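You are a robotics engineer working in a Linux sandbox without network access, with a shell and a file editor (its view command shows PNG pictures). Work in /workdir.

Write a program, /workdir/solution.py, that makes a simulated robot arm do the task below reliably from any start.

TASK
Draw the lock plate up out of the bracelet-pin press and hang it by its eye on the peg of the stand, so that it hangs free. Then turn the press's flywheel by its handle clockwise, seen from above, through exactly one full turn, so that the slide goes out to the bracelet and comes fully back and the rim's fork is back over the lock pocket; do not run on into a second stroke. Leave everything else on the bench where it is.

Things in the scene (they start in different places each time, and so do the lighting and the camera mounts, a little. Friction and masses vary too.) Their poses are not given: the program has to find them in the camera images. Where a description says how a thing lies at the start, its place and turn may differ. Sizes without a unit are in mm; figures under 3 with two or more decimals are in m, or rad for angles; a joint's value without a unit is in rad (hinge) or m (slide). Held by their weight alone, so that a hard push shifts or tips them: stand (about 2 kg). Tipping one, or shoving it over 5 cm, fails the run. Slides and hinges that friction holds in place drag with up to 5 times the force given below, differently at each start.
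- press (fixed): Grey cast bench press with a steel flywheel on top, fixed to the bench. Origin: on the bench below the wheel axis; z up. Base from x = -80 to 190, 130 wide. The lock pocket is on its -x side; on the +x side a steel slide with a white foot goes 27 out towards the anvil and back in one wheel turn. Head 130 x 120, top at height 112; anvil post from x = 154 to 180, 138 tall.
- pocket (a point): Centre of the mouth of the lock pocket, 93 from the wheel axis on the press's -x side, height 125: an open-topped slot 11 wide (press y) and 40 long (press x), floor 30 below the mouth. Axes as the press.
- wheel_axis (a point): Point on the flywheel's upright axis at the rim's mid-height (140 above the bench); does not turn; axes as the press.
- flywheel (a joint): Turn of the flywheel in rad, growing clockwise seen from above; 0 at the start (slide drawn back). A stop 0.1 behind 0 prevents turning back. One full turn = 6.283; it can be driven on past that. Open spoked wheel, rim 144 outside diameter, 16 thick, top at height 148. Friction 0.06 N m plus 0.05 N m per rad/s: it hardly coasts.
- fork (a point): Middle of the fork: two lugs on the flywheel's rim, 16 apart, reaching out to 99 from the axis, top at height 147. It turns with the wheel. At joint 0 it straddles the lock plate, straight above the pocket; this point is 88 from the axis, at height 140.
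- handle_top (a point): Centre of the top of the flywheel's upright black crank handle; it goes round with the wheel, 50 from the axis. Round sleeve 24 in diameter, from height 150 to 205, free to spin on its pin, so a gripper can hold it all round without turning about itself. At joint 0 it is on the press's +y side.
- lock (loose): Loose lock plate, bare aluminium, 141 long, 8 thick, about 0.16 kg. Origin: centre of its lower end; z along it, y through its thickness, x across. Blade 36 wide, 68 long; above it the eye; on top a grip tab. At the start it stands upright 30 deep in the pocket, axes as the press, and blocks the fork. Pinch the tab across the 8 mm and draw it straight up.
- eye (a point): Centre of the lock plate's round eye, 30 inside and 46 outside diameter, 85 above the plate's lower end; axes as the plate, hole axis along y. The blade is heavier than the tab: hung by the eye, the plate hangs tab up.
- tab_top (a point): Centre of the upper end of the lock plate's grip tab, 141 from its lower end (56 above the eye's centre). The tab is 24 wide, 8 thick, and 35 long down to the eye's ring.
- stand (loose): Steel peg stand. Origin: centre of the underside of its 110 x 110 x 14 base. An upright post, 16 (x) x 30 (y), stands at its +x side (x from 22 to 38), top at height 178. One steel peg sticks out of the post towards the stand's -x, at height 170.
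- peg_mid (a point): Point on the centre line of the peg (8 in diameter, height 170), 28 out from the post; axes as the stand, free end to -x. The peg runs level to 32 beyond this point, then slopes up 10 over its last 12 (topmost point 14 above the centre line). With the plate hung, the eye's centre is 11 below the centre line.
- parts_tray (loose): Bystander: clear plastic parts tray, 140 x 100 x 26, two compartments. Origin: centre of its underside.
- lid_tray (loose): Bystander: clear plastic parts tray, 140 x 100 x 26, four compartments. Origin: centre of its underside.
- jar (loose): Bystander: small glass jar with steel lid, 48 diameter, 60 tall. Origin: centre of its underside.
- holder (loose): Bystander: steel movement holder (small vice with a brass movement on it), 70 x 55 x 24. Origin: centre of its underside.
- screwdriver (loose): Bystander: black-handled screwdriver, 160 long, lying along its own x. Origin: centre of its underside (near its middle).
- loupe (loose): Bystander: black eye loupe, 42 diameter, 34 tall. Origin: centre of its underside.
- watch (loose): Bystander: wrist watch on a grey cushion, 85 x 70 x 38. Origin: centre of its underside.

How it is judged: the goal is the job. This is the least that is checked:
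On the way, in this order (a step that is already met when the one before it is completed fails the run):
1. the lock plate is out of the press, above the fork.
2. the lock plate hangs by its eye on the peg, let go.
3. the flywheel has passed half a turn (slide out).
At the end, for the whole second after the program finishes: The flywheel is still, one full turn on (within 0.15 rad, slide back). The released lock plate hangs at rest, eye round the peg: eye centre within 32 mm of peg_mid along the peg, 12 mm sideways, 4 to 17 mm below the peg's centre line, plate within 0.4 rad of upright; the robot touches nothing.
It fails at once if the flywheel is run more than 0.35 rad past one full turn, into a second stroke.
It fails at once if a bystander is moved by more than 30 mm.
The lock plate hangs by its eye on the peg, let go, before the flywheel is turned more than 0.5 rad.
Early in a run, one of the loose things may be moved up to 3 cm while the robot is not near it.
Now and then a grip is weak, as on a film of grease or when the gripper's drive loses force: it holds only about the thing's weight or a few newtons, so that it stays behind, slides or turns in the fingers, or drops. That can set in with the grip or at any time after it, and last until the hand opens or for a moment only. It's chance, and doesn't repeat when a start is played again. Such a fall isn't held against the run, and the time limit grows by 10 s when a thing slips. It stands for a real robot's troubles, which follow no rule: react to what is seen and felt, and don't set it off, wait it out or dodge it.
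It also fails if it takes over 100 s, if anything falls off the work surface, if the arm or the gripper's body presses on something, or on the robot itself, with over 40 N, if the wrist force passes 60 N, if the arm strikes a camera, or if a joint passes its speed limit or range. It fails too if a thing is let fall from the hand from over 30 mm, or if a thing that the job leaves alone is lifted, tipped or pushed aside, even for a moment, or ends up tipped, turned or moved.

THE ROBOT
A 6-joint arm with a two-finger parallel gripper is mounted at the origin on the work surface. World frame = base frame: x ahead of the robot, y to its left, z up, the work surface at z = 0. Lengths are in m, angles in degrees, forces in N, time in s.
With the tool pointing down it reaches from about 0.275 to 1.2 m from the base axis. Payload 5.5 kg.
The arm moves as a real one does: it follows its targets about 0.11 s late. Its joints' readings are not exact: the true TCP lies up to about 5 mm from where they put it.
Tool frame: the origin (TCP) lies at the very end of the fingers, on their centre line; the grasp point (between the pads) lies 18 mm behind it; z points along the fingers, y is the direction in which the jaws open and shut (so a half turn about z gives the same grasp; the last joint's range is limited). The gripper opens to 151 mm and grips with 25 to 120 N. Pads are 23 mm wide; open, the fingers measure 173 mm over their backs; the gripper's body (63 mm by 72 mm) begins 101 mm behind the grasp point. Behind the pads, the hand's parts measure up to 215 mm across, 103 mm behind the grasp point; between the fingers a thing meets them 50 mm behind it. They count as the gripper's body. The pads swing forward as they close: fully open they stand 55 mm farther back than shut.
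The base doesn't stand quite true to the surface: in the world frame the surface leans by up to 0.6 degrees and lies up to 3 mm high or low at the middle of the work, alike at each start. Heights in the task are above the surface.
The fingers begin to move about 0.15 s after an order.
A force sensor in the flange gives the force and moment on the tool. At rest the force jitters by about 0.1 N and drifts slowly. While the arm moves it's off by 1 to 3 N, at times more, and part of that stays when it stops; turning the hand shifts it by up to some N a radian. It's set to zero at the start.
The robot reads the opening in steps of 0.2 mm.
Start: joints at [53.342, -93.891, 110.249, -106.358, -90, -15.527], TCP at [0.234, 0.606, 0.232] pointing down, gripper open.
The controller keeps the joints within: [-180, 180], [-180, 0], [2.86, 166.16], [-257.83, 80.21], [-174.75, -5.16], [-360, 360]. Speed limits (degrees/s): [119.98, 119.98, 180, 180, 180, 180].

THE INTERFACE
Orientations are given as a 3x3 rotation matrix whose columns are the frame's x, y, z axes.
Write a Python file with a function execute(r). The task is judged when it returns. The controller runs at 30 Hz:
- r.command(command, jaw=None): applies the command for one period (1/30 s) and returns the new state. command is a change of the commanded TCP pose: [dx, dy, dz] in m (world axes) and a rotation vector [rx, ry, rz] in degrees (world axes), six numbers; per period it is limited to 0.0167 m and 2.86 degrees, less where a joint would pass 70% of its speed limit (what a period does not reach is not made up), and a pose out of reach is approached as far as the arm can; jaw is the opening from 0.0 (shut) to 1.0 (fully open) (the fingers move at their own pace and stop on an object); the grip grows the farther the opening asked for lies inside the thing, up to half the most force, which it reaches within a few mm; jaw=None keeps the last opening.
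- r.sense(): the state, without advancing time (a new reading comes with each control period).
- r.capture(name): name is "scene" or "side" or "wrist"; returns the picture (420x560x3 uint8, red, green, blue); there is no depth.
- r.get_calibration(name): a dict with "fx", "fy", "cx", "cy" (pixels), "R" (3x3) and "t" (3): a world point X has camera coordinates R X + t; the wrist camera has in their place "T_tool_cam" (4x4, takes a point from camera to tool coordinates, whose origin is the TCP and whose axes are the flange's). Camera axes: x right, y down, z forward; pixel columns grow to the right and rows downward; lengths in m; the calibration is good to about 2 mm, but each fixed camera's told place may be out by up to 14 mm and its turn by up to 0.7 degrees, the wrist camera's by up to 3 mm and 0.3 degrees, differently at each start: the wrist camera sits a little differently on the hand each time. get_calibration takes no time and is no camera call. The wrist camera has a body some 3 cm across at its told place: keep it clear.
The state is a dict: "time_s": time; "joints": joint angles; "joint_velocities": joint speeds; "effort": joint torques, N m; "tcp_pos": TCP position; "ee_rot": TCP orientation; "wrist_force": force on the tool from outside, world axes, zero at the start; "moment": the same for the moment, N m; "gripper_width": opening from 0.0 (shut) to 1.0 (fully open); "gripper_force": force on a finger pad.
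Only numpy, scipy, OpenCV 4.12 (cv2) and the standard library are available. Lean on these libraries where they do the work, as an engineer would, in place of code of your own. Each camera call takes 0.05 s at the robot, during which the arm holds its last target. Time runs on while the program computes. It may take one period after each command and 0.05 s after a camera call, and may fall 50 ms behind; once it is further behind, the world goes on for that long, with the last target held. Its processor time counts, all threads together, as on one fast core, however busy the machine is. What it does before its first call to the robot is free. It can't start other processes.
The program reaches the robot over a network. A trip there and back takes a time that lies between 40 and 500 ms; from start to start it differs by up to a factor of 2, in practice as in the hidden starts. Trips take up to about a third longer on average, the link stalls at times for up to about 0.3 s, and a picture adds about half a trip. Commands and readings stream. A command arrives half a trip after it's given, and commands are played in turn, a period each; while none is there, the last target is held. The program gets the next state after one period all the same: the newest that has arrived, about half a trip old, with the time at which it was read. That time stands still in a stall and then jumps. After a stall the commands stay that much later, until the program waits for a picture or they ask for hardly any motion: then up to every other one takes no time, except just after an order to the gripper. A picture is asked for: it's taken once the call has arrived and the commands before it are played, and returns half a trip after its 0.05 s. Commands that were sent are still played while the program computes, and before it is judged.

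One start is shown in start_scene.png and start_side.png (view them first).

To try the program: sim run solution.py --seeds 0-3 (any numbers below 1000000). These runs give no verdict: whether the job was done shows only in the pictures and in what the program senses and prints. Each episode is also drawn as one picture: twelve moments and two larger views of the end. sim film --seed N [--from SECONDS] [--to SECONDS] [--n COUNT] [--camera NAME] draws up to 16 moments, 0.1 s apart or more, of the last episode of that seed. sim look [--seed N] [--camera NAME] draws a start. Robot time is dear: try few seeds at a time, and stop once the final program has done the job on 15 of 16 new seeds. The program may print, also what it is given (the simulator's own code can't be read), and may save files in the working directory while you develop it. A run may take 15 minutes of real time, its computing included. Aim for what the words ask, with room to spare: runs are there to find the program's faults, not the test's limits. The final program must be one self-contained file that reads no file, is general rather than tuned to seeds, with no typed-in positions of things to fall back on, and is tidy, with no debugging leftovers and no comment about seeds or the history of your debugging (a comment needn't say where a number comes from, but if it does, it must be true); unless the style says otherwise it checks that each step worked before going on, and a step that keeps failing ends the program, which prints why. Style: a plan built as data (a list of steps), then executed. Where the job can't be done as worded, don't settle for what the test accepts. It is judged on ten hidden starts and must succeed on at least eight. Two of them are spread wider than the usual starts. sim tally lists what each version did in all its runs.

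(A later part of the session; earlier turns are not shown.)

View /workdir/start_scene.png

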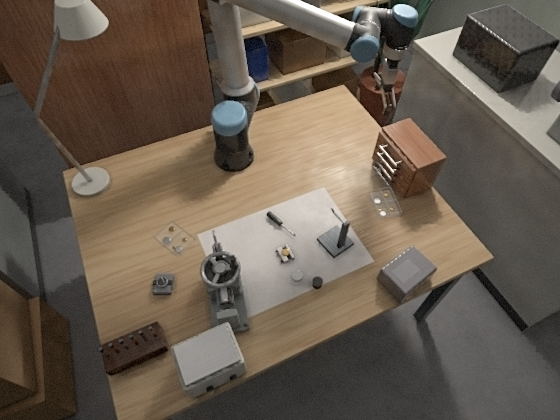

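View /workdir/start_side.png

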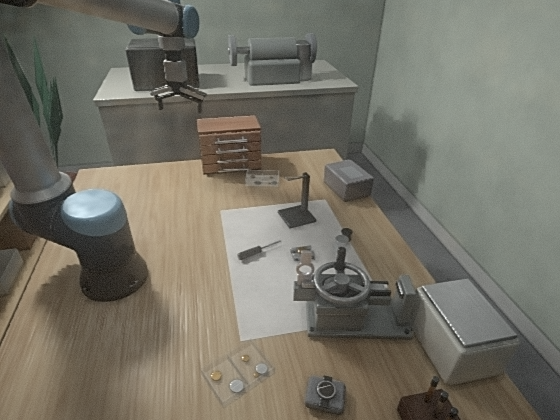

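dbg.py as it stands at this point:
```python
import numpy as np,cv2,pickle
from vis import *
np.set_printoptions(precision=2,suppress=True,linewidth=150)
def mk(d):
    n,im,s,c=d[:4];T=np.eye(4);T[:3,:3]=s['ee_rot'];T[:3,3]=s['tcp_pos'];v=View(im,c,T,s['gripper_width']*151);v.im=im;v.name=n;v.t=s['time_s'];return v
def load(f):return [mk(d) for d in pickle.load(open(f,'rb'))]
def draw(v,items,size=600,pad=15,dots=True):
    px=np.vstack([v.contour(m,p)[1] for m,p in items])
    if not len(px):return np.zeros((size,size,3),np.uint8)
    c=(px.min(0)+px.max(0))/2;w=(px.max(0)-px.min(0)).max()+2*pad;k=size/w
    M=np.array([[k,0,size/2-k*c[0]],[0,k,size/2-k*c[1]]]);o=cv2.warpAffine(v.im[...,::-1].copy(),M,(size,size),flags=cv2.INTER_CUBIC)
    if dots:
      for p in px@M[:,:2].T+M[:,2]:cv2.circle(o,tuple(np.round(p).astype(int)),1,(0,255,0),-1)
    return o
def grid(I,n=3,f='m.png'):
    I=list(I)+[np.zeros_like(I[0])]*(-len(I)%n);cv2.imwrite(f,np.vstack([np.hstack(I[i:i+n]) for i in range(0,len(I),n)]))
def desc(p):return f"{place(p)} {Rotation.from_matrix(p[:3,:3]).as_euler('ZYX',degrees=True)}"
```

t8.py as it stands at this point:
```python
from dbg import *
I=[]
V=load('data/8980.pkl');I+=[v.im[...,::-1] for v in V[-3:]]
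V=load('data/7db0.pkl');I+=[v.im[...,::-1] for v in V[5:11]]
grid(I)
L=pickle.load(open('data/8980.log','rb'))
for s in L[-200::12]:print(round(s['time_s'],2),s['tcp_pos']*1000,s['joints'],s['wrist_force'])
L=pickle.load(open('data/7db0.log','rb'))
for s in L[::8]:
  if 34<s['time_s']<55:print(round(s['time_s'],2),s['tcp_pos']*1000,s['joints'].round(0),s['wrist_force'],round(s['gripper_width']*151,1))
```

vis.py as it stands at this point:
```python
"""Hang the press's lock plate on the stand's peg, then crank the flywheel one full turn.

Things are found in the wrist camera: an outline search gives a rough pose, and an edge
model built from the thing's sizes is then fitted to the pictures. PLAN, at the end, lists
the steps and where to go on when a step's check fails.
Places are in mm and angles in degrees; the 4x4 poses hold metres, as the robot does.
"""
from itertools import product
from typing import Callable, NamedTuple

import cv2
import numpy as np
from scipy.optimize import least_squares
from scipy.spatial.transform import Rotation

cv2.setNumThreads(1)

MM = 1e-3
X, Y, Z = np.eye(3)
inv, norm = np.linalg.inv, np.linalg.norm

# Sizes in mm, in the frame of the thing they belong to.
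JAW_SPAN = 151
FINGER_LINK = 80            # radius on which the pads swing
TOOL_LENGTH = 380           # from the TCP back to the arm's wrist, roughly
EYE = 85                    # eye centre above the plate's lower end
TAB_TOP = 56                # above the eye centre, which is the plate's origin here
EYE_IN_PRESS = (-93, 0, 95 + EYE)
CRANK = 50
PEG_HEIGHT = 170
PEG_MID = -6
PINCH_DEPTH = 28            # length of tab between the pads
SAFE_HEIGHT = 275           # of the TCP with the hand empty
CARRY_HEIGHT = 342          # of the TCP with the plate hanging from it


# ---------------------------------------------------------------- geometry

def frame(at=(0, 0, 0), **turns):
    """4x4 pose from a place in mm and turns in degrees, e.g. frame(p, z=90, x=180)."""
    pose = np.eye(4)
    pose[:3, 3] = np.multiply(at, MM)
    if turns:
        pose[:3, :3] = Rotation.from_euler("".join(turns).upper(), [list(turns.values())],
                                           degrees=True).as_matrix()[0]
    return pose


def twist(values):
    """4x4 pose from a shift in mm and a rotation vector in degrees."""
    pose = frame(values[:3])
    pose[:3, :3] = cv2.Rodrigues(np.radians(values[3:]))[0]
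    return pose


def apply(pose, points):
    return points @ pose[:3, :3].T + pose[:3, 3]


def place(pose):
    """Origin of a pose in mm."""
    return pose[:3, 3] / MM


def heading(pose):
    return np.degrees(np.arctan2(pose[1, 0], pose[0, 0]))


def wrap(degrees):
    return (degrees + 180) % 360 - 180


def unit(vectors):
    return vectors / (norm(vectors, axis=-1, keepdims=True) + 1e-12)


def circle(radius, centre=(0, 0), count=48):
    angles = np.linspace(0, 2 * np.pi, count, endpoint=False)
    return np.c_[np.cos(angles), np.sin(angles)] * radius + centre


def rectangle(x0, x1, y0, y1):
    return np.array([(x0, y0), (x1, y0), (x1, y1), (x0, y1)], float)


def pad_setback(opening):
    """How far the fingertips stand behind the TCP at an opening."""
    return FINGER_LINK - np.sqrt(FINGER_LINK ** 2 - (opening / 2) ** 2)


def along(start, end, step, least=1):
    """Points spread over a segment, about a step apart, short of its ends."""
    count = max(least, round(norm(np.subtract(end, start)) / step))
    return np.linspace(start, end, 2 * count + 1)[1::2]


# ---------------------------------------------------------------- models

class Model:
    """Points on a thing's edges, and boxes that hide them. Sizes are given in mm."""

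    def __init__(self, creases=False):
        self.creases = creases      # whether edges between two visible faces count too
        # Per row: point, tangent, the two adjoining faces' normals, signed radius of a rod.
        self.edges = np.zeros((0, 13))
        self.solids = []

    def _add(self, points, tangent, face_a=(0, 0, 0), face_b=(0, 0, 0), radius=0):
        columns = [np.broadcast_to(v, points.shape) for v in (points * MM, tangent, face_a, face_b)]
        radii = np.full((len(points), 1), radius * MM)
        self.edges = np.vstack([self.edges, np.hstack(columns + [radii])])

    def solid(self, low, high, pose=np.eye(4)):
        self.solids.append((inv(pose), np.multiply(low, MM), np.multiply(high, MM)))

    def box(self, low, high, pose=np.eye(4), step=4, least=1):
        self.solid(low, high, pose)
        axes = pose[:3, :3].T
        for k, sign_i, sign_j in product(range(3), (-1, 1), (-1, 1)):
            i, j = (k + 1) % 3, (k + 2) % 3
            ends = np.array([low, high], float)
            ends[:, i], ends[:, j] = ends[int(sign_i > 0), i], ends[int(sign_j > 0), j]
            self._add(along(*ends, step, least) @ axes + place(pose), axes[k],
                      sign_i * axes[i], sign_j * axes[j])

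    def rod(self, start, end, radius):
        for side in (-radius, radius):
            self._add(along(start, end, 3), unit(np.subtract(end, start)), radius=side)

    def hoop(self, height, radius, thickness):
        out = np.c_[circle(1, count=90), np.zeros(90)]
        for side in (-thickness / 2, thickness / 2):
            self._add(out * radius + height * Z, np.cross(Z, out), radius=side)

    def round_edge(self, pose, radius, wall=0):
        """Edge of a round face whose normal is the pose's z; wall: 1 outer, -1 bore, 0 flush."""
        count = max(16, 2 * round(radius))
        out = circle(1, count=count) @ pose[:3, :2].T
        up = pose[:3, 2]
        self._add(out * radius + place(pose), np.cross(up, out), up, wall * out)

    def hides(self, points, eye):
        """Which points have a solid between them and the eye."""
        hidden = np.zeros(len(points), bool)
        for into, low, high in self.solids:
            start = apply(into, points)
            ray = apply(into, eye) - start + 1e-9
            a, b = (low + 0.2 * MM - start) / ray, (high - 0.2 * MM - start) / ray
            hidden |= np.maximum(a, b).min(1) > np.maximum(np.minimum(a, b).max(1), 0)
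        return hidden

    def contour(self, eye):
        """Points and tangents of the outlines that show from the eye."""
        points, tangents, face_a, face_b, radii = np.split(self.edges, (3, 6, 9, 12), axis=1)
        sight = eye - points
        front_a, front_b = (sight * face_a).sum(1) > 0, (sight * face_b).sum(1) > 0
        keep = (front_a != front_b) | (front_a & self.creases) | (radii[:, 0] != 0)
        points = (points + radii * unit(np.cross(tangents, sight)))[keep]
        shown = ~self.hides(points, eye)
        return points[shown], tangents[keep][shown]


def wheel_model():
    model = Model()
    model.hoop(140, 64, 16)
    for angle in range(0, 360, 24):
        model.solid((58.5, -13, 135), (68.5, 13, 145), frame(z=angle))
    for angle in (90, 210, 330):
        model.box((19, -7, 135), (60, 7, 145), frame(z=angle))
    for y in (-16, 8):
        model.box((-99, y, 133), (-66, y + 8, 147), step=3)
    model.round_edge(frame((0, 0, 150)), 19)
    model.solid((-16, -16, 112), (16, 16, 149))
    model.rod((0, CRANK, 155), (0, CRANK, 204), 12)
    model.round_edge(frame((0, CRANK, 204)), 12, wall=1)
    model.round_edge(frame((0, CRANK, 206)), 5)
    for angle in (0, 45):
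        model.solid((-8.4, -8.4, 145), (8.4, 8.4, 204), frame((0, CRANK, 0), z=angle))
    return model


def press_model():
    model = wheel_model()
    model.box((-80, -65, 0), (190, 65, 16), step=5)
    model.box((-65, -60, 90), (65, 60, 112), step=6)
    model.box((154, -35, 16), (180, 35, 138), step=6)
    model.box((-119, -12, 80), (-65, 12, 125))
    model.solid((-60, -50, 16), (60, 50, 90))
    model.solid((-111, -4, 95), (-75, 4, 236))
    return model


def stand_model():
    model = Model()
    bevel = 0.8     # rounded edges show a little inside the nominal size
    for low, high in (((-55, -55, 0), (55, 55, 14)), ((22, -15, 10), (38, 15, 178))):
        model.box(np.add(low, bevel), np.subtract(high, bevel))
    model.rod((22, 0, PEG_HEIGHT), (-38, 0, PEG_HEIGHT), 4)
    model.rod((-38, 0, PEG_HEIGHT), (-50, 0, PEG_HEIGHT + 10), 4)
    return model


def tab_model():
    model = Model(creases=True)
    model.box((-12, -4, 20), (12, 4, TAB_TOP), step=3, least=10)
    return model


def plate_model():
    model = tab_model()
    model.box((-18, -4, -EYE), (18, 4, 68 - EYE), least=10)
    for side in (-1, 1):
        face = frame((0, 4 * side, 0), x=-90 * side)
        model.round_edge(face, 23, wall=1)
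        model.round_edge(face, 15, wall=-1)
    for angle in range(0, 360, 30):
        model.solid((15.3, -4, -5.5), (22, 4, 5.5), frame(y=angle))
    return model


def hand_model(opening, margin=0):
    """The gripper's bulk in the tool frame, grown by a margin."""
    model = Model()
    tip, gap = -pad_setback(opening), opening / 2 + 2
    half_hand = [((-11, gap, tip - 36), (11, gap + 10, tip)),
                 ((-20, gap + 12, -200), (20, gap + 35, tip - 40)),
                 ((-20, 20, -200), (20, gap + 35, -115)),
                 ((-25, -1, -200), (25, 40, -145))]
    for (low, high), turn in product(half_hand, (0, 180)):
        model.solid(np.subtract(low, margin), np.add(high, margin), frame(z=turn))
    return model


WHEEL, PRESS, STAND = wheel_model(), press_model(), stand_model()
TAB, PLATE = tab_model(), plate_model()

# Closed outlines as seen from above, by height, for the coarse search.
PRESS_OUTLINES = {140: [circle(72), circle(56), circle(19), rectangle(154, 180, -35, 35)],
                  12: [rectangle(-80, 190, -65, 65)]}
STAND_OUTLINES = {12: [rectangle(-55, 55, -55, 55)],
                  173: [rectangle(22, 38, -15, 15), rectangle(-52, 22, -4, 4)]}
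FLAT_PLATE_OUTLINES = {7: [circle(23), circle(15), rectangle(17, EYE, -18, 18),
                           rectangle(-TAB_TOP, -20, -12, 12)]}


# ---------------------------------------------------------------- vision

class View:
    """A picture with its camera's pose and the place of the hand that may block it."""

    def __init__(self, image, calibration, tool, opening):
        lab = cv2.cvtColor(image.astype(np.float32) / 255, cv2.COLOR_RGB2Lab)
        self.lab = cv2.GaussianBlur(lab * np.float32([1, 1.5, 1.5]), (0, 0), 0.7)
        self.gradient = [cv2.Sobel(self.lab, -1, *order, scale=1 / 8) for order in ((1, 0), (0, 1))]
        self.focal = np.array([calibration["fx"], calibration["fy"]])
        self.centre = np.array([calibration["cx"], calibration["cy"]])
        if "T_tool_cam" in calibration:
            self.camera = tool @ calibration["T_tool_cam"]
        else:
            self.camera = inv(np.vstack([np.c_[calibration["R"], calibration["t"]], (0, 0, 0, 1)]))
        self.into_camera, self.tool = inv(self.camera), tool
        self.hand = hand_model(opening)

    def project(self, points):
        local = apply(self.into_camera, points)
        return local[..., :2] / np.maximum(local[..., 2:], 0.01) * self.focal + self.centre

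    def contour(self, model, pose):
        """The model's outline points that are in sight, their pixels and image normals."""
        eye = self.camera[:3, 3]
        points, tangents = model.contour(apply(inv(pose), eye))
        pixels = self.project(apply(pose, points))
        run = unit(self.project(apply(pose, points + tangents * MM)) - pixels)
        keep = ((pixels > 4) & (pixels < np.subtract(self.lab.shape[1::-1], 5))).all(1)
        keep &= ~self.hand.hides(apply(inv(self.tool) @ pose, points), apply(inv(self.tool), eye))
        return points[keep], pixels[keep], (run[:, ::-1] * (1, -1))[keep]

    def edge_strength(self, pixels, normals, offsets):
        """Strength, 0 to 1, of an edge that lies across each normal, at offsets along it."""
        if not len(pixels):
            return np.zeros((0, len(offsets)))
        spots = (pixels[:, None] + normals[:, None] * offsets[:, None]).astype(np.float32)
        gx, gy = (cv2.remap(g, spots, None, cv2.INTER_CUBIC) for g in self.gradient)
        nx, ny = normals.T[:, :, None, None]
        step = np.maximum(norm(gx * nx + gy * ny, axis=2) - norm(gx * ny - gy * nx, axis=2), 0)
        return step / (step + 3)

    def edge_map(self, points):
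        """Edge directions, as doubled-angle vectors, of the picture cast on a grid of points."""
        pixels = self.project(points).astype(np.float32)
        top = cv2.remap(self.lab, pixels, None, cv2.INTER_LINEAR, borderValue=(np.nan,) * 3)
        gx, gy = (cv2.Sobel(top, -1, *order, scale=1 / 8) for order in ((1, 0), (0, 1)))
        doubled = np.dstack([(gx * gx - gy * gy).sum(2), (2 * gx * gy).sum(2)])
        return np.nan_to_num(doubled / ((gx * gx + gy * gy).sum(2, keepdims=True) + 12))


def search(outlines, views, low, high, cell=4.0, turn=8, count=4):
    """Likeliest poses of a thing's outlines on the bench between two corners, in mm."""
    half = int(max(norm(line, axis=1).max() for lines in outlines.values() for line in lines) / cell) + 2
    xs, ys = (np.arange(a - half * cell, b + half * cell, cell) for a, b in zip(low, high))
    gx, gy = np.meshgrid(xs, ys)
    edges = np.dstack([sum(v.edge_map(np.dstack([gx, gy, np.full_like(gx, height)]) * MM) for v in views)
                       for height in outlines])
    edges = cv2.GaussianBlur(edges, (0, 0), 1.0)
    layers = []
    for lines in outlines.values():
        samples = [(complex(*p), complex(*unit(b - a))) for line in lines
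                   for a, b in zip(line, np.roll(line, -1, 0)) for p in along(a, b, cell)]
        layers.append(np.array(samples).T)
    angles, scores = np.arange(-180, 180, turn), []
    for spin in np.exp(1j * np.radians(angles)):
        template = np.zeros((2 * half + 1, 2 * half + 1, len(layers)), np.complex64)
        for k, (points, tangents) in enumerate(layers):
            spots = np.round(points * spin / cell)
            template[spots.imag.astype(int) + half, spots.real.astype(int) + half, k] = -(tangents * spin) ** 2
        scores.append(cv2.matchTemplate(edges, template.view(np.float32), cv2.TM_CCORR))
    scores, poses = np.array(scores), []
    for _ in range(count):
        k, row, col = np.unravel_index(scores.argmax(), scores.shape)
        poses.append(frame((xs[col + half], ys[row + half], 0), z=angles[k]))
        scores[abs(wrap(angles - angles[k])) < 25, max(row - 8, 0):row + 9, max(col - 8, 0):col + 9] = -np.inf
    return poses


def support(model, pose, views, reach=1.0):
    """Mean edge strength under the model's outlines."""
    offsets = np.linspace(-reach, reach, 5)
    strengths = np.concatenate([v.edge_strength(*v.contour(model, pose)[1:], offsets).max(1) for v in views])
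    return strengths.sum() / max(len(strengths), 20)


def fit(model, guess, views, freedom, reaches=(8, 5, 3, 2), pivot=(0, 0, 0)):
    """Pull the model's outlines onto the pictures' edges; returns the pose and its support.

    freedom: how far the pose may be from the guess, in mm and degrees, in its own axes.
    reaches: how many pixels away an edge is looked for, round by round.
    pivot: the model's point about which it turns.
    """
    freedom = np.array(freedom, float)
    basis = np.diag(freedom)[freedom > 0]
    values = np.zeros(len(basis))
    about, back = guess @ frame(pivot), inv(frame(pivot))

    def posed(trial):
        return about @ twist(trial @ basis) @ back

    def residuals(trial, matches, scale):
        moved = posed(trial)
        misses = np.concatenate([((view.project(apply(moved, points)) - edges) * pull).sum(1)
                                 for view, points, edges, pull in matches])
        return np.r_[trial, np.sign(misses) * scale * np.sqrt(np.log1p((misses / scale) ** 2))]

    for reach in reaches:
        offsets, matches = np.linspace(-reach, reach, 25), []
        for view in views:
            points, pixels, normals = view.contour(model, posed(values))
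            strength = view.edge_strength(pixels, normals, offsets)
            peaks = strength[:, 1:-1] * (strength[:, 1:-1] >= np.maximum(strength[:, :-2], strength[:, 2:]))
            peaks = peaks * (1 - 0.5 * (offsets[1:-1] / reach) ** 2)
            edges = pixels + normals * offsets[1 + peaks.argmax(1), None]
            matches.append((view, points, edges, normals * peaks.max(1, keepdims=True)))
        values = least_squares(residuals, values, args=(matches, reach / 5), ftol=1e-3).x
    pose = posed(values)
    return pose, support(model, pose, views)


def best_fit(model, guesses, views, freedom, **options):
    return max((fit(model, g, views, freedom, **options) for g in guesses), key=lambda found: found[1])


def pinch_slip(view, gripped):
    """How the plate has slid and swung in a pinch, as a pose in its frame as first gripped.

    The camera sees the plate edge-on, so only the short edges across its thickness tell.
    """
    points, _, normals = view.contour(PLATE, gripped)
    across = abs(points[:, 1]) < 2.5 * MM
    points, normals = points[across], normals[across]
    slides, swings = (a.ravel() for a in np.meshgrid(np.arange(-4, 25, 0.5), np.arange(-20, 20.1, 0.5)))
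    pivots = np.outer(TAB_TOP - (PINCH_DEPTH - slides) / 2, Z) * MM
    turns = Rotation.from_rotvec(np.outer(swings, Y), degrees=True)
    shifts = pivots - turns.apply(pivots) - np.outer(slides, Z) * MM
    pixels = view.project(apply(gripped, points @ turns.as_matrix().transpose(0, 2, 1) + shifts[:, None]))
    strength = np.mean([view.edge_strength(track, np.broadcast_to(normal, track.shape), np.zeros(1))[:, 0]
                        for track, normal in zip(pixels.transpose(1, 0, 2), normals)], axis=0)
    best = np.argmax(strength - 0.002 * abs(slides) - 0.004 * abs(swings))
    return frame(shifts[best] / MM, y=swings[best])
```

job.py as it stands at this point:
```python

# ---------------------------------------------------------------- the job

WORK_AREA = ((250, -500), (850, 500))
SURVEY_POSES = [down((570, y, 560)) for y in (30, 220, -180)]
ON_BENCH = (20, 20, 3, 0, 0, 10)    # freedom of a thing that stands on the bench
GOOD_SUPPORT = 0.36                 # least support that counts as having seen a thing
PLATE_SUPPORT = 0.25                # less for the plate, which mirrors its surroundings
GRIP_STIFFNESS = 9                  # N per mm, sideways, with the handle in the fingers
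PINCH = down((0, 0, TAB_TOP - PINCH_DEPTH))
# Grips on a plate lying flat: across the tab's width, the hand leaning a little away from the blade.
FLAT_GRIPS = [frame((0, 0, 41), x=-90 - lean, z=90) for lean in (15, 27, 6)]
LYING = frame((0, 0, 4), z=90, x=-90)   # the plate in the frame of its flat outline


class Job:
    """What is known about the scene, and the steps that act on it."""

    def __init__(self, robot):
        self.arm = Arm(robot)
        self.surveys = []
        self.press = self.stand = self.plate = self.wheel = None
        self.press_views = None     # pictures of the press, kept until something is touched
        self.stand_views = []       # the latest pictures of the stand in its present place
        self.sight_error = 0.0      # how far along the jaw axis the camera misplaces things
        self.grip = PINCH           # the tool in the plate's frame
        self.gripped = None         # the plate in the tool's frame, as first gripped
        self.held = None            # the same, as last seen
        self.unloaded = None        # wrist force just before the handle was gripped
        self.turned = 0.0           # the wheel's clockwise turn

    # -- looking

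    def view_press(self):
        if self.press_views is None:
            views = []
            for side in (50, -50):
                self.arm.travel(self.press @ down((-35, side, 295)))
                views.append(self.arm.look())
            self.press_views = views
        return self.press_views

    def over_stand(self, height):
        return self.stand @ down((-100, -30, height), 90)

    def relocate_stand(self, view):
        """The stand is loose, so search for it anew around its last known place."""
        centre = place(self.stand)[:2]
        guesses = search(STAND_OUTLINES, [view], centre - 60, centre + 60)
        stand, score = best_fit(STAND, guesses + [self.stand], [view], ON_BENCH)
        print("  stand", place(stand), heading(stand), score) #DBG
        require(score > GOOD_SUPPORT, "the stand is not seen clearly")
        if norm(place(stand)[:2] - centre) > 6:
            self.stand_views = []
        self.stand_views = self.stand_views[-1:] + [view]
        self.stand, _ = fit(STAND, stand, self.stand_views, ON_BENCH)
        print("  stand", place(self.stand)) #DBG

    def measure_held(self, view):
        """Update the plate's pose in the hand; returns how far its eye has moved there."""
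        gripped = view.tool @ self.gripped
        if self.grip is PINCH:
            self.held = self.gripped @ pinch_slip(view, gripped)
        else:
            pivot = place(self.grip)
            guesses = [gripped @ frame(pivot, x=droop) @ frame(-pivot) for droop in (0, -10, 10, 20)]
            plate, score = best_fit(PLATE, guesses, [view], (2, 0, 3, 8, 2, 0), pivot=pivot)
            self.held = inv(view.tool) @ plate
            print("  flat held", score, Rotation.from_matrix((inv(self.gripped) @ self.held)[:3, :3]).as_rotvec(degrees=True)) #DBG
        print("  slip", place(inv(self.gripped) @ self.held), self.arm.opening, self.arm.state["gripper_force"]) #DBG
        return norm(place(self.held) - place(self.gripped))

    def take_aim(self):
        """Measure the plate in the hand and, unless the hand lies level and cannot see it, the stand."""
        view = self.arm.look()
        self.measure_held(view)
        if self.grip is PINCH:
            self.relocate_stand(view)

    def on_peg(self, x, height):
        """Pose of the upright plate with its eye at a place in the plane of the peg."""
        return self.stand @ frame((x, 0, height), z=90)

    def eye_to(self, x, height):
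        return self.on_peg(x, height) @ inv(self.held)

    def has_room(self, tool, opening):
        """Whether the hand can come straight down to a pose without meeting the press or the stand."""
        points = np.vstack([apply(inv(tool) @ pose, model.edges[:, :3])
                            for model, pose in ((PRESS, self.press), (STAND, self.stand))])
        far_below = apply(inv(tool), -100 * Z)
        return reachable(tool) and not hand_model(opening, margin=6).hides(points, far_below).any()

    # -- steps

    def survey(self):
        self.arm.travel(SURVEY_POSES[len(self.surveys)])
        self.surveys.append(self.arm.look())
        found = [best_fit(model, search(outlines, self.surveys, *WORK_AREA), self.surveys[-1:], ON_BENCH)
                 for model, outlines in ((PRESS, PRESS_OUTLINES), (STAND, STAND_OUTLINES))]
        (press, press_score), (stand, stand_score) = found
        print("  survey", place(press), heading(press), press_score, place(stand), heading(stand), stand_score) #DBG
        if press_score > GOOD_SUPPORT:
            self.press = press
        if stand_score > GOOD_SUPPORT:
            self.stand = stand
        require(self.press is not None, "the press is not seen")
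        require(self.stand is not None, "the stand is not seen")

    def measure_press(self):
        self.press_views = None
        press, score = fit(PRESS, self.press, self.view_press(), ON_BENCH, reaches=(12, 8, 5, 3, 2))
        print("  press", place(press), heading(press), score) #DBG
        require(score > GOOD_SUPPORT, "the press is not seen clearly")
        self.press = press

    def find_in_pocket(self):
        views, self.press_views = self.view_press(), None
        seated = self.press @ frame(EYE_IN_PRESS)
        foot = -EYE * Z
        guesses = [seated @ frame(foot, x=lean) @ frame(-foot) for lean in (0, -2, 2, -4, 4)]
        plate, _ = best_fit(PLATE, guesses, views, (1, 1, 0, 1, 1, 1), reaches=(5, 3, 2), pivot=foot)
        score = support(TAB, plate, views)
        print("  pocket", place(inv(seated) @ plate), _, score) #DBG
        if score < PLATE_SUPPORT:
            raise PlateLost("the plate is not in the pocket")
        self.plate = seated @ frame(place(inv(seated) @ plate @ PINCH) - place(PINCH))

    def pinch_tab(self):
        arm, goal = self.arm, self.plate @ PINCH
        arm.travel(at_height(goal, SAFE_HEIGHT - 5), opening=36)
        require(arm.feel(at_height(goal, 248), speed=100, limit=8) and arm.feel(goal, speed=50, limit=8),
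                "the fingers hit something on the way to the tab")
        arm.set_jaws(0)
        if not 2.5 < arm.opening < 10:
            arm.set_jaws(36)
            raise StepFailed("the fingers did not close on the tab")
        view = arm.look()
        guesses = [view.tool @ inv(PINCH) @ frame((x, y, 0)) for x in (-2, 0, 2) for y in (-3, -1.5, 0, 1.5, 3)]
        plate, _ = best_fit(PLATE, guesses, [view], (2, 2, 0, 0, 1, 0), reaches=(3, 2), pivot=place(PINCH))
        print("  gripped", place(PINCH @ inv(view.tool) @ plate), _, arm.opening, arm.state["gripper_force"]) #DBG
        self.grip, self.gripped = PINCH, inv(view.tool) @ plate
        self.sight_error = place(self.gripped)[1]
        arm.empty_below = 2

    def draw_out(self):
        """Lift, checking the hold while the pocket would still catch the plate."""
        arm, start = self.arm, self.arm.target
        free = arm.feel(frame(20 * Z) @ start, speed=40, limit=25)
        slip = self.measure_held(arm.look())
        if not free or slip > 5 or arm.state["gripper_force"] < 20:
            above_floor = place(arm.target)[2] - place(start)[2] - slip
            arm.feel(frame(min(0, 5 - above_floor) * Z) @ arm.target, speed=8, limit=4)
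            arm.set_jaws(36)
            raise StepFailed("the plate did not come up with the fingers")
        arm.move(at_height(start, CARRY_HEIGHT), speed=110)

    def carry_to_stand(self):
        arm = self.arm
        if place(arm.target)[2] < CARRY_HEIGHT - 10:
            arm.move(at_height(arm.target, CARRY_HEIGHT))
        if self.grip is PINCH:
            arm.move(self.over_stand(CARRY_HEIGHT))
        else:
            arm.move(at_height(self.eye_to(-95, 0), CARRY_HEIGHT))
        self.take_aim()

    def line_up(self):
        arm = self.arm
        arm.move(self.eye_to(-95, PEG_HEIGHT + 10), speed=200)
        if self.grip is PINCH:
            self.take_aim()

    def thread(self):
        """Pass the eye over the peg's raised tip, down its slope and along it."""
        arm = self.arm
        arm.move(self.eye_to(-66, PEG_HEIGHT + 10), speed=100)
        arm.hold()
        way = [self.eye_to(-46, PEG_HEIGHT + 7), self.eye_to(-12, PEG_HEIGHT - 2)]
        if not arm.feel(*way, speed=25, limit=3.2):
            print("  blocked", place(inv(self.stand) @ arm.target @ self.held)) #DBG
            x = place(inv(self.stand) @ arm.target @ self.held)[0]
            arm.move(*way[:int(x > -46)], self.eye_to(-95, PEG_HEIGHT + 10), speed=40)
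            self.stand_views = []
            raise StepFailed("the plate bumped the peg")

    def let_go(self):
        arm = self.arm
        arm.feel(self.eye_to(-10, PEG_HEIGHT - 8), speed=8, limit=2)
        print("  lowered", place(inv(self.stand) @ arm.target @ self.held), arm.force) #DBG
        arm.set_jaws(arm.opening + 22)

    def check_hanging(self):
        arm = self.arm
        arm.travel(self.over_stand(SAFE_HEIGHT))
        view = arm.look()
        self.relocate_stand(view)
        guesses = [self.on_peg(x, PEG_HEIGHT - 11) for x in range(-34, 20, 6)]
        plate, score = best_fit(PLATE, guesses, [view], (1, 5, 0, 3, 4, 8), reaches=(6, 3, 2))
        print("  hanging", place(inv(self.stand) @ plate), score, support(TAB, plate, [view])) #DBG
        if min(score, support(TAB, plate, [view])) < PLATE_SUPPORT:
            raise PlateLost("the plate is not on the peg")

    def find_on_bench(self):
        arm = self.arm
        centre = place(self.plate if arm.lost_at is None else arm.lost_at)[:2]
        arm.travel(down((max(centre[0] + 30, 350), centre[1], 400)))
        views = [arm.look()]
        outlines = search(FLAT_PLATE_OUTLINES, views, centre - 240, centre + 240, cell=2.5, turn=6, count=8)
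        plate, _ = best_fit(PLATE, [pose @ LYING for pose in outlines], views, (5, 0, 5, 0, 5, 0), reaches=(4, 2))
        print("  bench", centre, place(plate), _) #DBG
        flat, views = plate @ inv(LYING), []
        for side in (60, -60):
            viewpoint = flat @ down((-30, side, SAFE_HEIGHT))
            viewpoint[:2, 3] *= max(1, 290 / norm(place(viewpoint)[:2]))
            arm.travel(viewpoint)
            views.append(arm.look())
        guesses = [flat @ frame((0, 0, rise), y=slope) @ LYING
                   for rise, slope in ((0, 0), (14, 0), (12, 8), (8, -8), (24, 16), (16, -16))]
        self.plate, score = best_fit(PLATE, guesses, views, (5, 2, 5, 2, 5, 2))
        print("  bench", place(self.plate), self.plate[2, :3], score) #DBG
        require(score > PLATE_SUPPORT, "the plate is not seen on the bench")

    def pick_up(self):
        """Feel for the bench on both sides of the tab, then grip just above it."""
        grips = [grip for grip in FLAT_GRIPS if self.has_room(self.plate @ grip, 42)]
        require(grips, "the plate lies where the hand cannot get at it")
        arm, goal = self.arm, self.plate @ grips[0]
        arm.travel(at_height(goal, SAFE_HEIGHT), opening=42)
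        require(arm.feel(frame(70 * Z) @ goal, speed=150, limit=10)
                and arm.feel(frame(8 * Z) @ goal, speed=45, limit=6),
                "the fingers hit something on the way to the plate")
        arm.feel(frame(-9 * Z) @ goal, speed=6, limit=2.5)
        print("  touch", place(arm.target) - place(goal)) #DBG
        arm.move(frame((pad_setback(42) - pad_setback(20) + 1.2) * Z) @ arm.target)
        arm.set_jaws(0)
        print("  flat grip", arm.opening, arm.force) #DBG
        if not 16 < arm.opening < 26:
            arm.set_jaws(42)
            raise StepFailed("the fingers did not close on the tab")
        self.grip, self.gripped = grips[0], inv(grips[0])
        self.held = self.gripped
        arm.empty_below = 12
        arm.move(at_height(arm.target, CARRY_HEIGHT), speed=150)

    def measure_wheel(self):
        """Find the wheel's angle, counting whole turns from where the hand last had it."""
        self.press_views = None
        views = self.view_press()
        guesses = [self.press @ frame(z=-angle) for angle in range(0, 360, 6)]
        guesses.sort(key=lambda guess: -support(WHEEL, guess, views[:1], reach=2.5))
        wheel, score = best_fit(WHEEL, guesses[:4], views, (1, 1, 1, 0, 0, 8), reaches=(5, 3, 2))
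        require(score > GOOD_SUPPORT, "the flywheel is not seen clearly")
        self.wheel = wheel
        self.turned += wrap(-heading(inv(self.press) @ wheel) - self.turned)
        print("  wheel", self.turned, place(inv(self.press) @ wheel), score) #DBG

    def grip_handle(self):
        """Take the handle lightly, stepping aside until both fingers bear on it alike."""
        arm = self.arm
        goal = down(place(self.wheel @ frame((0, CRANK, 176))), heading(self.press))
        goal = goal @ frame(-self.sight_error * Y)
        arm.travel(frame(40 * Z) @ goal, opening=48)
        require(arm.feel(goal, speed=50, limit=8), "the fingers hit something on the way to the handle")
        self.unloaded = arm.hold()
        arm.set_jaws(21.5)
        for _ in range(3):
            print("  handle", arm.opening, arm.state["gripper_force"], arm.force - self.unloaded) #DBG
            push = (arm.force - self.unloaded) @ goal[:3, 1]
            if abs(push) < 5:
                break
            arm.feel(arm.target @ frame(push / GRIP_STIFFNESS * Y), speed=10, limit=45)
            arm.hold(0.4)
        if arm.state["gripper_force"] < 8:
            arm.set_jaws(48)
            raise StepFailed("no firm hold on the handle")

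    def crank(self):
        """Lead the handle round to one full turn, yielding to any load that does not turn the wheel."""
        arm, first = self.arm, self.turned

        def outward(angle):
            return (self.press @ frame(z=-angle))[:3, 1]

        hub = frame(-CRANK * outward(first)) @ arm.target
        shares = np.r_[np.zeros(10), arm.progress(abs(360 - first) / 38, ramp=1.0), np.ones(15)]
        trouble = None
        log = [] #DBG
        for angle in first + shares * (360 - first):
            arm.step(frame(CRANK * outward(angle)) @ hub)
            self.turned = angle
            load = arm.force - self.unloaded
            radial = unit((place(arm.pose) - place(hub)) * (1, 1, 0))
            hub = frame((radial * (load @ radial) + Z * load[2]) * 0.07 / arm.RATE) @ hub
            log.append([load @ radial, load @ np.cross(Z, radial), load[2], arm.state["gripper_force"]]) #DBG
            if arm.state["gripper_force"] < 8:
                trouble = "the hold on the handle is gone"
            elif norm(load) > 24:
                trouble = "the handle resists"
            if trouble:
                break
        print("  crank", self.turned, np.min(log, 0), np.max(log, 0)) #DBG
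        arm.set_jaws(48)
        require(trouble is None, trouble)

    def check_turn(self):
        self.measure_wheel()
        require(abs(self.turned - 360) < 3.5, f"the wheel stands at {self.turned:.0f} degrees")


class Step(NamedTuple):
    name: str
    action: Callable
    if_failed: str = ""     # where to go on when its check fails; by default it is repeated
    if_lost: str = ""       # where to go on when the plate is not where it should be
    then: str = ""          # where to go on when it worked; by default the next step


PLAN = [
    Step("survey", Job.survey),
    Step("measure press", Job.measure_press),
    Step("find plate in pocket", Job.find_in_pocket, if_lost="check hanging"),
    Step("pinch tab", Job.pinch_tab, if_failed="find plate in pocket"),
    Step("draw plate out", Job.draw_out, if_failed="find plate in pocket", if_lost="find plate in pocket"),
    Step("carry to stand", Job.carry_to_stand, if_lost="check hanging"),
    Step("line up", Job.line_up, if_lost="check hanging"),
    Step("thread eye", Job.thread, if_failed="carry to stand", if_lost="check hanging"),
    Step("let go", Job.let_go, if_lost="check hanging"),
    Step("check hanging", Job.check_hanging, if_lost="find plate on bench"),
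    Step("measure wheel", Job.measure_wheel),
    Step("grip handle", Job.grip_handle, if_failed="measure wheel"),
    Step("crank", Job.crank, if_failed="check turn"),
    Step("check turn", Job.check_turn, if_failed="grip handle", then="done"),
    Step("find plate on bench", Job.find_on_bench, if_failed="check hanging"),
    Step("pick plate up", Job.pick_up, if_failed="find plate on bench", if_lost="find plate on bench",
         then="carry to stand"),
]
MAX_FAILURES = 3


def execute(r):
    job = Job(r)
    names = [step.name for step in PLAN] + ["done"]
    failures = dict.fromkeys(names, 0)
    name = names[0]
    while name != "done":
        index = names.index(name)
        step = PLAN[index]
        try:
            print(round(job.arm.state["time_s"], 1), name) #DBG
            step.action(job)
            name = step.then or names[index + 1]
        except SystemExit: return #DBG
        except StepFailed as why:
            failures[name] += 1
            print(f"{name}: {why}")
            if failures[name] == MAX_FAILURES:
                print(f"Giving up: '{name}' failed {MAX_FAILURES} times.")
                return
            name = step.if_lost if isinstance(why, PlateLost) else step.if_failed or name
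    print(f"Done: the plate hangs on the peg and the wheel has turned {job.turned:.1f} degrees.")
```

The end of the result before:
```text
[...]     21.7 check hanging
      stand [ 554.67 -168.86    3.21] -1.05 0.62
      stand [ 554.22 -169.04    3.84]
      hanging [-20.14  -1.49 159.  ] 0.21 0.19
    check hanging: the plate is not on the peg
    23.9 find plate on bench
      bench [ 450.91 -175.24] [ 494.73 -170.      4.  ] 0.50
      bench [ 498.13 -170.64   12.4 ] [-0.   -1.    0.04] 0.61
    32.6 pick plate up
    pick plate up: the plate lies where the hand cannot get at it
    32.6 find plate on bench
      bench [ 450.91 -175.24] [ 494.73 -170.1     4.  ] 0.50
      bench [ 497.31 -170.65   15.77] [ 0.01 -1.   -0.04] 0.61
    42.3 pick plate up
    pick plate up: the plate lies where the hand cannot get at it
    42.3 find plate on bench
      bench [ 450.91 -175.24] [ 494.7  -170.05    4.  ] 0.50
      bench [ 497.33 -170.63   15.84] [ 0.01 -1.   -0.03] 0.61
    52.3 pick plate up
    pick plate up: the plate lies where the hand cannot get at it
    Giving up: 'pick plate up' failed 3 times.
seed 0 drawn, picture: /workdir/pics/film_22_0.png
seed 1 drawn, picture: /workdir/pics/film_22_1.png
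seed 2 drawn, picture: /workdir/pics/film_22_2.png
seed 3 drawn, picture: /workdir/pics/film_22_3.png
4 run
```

```bash
cd /workdir; cat > t8.py <<'E'
from dbg import *
I=[]
def z(v,x,y,w):return cv2.resize(v.im[y:y+w*3//4,x:x+w,::-1],(560,420),interpolation=cv2.INTER_CUBIC)
V=load('data/45a4.pkl');I+=[z(v,140,140,200) for v in V[4:7]]
V=load('data/5419.pkl');I+=[z(V[5],230,60,240),V[6].im[...,::-1]]
V=load('data/3857.pkl');I+=[V[6].im[...,::-1],z(V[3],140,140,200),z(V[4],140,140,200)]
V=load('data/7fcb.pkl');I+=[z(V[-5],230,60,240)]
grid(I)
L=pickle.load(open('data/7fcb.log','rb'))
for s in L[::4]:
  if 21.5<s['time_s']<26:print(round(s['time_s'],2),s['tcp_pos']*1000,s['wrist_force'],round(s['gripper_width']*151,1),round(s['gripper_force'],1))
E
python3 t8.py
```

View /workdir/m.png

```text
21.59 [ 371.14 -214.48  232.21] [-4.21 -1.27  0.23] 36.1 0.0
21.73 [ 371.14 -214.48  225.27] [-4.   -1.51  1.07] 36.1 0.0
21.87 [ 371.13 -214.47  218.75] [-4.46 -1.61  0.65] 36.1 0.0
21.99 [ 371.12 -214.45  212.95] [-4.33 -1.24  0.07] 36.1 0.0
22.13 [ 371.08 -214.4   208.53] [-3.99 -0.83 -0.36] 36.1 0.0
22.27 [ 371.1  -214.41  207.37] [-3.84 -1.15  0.18] 36.1 0.0
22.4 [ 371.12 -214.45  207.24] [-4.28 -0.95  0.4 ] 36.1 0.0
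22.53 [ 371.13 -214.46  207.24] [-4.16 -0.96  0.41] 36.1 0.0
22.67 [ 371.13 -214.46  207.24] [-4.04 -1.1   0.25] 16.4 0.0
22.8 [ 371.24 -214.35  207.89] [-9.67  8.55 19.02] 4.6 61.2
22.93 [ 371.12 -214.12  207.68] [-8.41  8.52 11.44] 4.6 61.4
23.43 [ 370.96 -214.05  207.03] [-6.24  3.54  2.82] 8.0 17.3
23.56 [ 370.96 -214.04  207.05] [-6.19  3.43  2.05] 8.0 17.2
23.69 [ 370.83 -213.89  207.38] [-5.76  2.91 -0.58] 8.0 16.2
23.82 [ 370.85 -213.94  209.88] [-4.99  1.6  -0.69] 8.0 14.4
23.96 [ 370.93 -214.09  214.4 ] [-5.05  1.73 -0.69] 7.7 15.4
24.09 [ 370.97 -214.15  219.38] [-5.34  1.03 -0.7 ] 7.1 17.1
24.23 [ 371.03 -214.26  223.92] [-5.04  0.57 -0.32] 6.6 17.1
24.35 [ 371.08 -214.35  226.41] [-4.73 -0.51 -0.15] 6.6 17.1
24.7 [ 371.06 -214.34  227.12] [-4.55 -0.07 -0.73] 6.4 17.1
24.84 [ 371.06 -214.33  227.11] [-4.61 -0.18 -0.58] 6.4 17.1
24.98 [ 371.06 -214.34  227.12] [-4.61 -0.1  -0.96] 6.4 17.1
25.11 [ 371.06 -214.34  227.11] [-4.47 -0.16 -0.8 ] 6.4 17.1
25.24 [ 371.06 -214.34  227.12] [-4.43 -0.19 -0.82] 6.4 17.1
25.38 [ 371.06 -214.33  227.12] [-4.67 -0.19 -0.95] 6.4 17.1
25.5 [ 371.12 -214.46  227.23] [-4.19 -1.02 -0.33] 24.8 0.0
25.64 [ 371.13 -214.47  227.24] [-4.01 -0.93 -0.22] 36.1 0.0
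25.77 [ 371.13 -214.46  227.24] [-4.07 -0.91 -0.16] 36.1 0.0
25.91 [ 371.13 -214.46  227.24] [-4.09 -0.88 -0.37] 36.1 0.0
```

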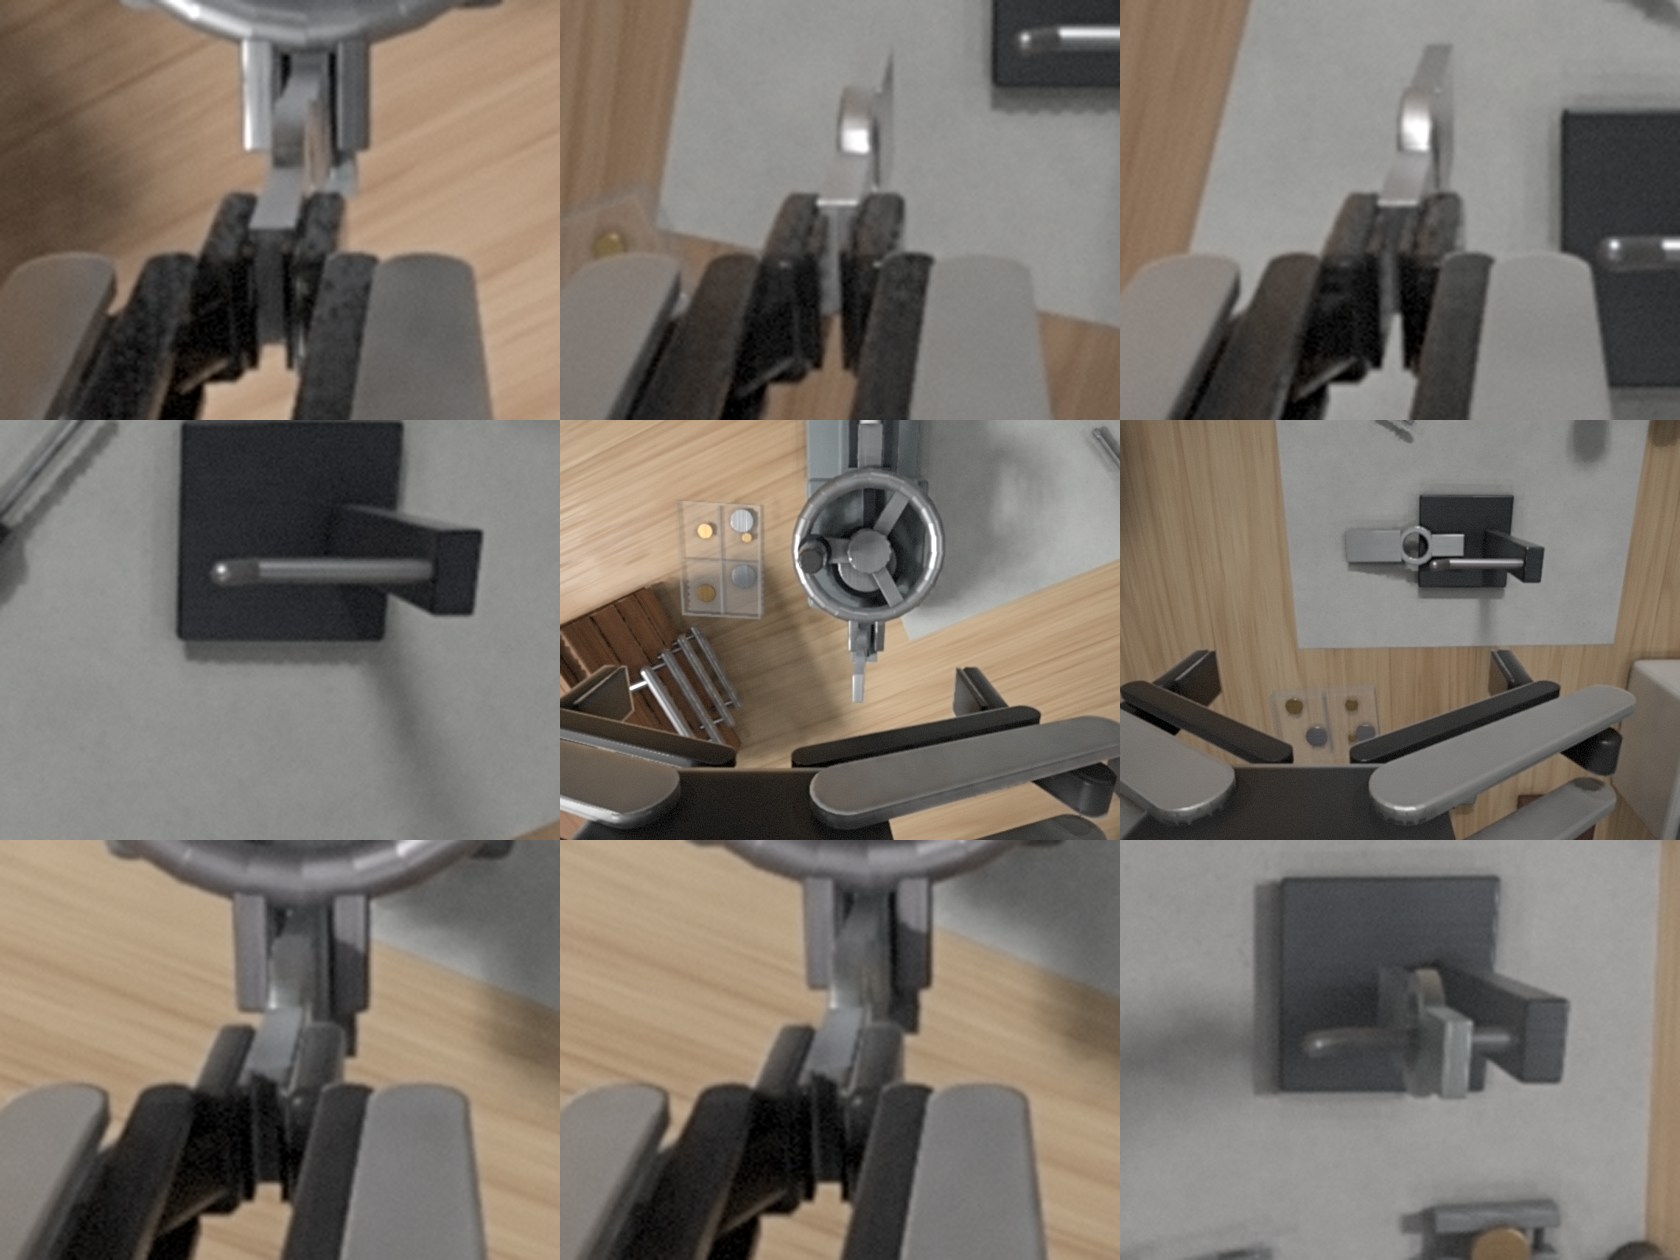

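```bash
cd /workdir; python3 - <<'E'
def rep(a,b):
    global s
    assert a in s,a
    s=s.replace(a,b)
s=open('vis.py').read()
rep("np.arange(-20, 20.1, 0.5)","np.arange(-15, 15.1, 0.5)")
rep("0.004 * abs(swings)","0.012 * abs(swings)")
rep("across its thickness tell.\n","across its thickness tell.\n    Gravity keeps the plate upright, so a swing has to show more clearly than a slide.\n")
rep("from scipy.spatial.transform","from scipy.spatial import KDTree\nfrom scipy.spatial.transform")
rep('''def fit(model''','''def own_support(model, pose, view, other, other_pose):
    """Support from those outlines only that do not coincide with another thing's edges."""
    _, pixels, normals = view.contour(model, pose)
    own = KDTree(view.project(apply(other_pose, other.edges[:, :3]))).query(pixels)[0] > 4
    strengths = view.edge_strength(pixels[own], normals[own], np.linspace(-1, 1, 5)).max(1)
    return strengths.sum() / max(len(strengths), 20)


def fit(model''')
open('vis.py','w').write(s)
s=open('job.py').read()
rep('''        plate, score = best_fit(PLATE, guesses, [view], (1, 5, 0, 3, 4, 8), reaches=(6, 3, 2))
        print("  hanging", place(inv(self.stand) @ plate), score, support(TAB, plate, [view])) #DBG
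        if min(score, support(TAB, plate, [view])) < PLATE_SUPPORT:
''','''        plates = [fit(PLATE, guess, [view], (1, 5, 0, 3, 4, 8), reaches=(6, 3, 2))[0] for guess in guesses]
        score = max(own_support(PLATE, plate, view, STAND, self.stand) for plate in plates)
        print("  hanging", score) #DBG
        if score < PLATE_SUPPORT:
''')
rep("returns how far its eye has moved there","returns how far it has slid out")
rep("return norm(place(self.held) - place(self.gripped))","return -place(inv(self.gripped) @ self.held)[2]")
rep("or slip > 5 or arm.state[\"gripper_force\"] < 20","or slip > 6 or arm.state[\"gripper_force\"] < 30")
rep("self.sight_error = place(self.gripped)[1]","self.sight_error = 0.6 * place(self.gripped)[1]     # a noisy reading, so trusted in part")
rep("norm(load) > 24","norm(load) > 18")
rep('''        views, self.press_views = self.view_press(), None
        seated = self.press @ frame(EYE_IN_PRESS)
''','''        seated, lost_at = self.press @ frame(EYE_IN_PRESS), self.arm.lost_at
        if lost_at is not None and norm((place(lost_at) - place(seated))[:2]) > 200:
            raise PlateLost("the plate fell far from the pocket")
        views, self.press_views = self.view_press(), None
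''')
rep('Job.carry_to_stand, if_lost="check hanging"','Job.carry_to_stand, if_lost="find plate in pocket"')
rep('Job.find_on_bench, if_failed="check hanging"','Job.find_on_bench, if_failed="find plate in pocket"')
rep('require(score > PLATE_SUPPORT, "the plate is not seen on the bench")','require(score > GOOD_SUPPORT, "the plate is not seen on the bench")')
rep("# less for the plate, which mirrors its surroundings","# less for the upright plate, which mirrors the bench")
open('job.py','w').write(s)
E
cat > t10.py <<'E'
from dbg import *
import glob
F=(20,20,3,0,0,10)
for f in sorted(glob.glob('data/????.pkl')):
    V=load(f);H=inv(frame((0,0,28),x=180))
    R=sorted([fit(STAND,g,V[:1],F) for g in search(STAND_OUTLINES,V[:1],(250,-500),(850,500))],key=lambda r:-r[1]);S0=R[0][0];c=place(S0)[:2]
    P=best_fit(PRESS,search(PRESS_OUTLINES,V[:1],(250,-500),(850,500)),V[:1],F)[0];P=fit(PRESS,P,V[1:3],F,(12,8,5,3,2))[0]
    out=[f,'2nd %.2f/%.2f'%(R[1][1],R[0][1])];G=None
    for i,v in enumerate(V):
        rel=inv(S0)@v.tool;w=pickle.load(open(f,'rb'))[i][2]['gripper_width']*151
        if 2<w<9:
            if norm(place(inv(P)@v.tool)-(-93,0,208))<10:
                G=inv(v.tool)@best_fit(PLATE,[v.tool@H@frame((x,y,0)) for y in (-3,-1.5,0,1.5,3) for x in(-2,0,2)],[v],(2,2,0,0,1,0),reaches=(3,2),pivot=(0,0,28))[0]
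            else: out.append(str(place(pinch_slip(v,v.tool@G))[::2].round()))
        if w>100 and abs(place(v.tool)[2]-275)<9 and norm(place(rel)[:2]-(-100,-30))<40:
            S=best_fit(STAND,search(STAND_OUTLINES,[v],c-60,c+60),[v],F)[0]
            out.append('H%d=%.2f'%(i,max(own_support(PLATE,fit(PLATE,S@frame((x,0,159),z=90),[v],(1,5,0,3,4,8),(6,3,2))[0],v,STAND,S) for x in range(-34,20,6))))
    if norm(place(inv(P)@V[-1].tool)-(-35,-50,295))<8:
        ft=-85*Z;p,_=best_fit(PLATE,[P@frame(EYE_IN_PRESS)@frame(ft,x=l)@frame(-ft) for l in(0,-2,2,-4,4)],V[-2:],(1,1,0,1,1,1),reaches=(5,3,2),pivot=ft);out.append('pocket-at-end %.2f'%support(TAB,p,V[-2:]))
    print(*out)
E
OMP_NUM_THREADS=1 python3 t10.py
```

```text
data/2b49.pkl 2nd 0.46/0.60 [ 1. -0.] [1. 1.] [1. 1.] H7=0.51 pocket-at-end 0.08
data/3857.pkl 2nd 0.42/0.64 [0. 1.] [0. 1.] H6=0.26
data/45a4.pkl 2nd 0.47/0.61 [ 1. -1.] [  1. -13.] [  0. -14.] H7=0.49 pocket-at-end 0.10
data/5419.pkl 2nd 0.44/0.56 [ 1. -0.] H5=0.14 pocket-at-end 0.57
data/7db0.pkl 2nd 0.40/0.62 [ 1. -0.] H5=0.13 H10=0.40 pocket-at-end 0.10
data/7fcb.pkl 2nd 0.39/0.57 [ 1. -1.] [  0. -17.] [ 1. -1.] [ 0. -3.] [ 0. -3.] H15=0.26 pocket-at-end 0.10
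data/87de.pkl 2nd 0.41/0.59 [ 1. -3.] [ 1. -1.] [ 1. -1.] H7=0.43 pocket-at-end 0.11
data/8980.pkl 2nd 0.35/0.55 [1. 1.] H6=0.11
data/a04a.pkl 2nd 0.44/0.63 [ 0. -0.] [ 0. -1.] [ 0. -1.] H7=0.43 pocket-at-end 0.09
data/a5bc.pkl 2nd 0.41/0.59 [0. 0.] [0. 0.] [0. 1.] H7=0.48 pocket-at-end 0.09
data/f22c.pkl 2nd 0.37/0.58 [1. 0.] [0. 1.] [0. 1.] H7=0.39 pocket-at-end 0.10
data/f960.pkl 2nd 0.41/0.63 [ 1. -1.] [1. 0.] [1. 0.] H7=0.39 pocket-at-end 0.13
```

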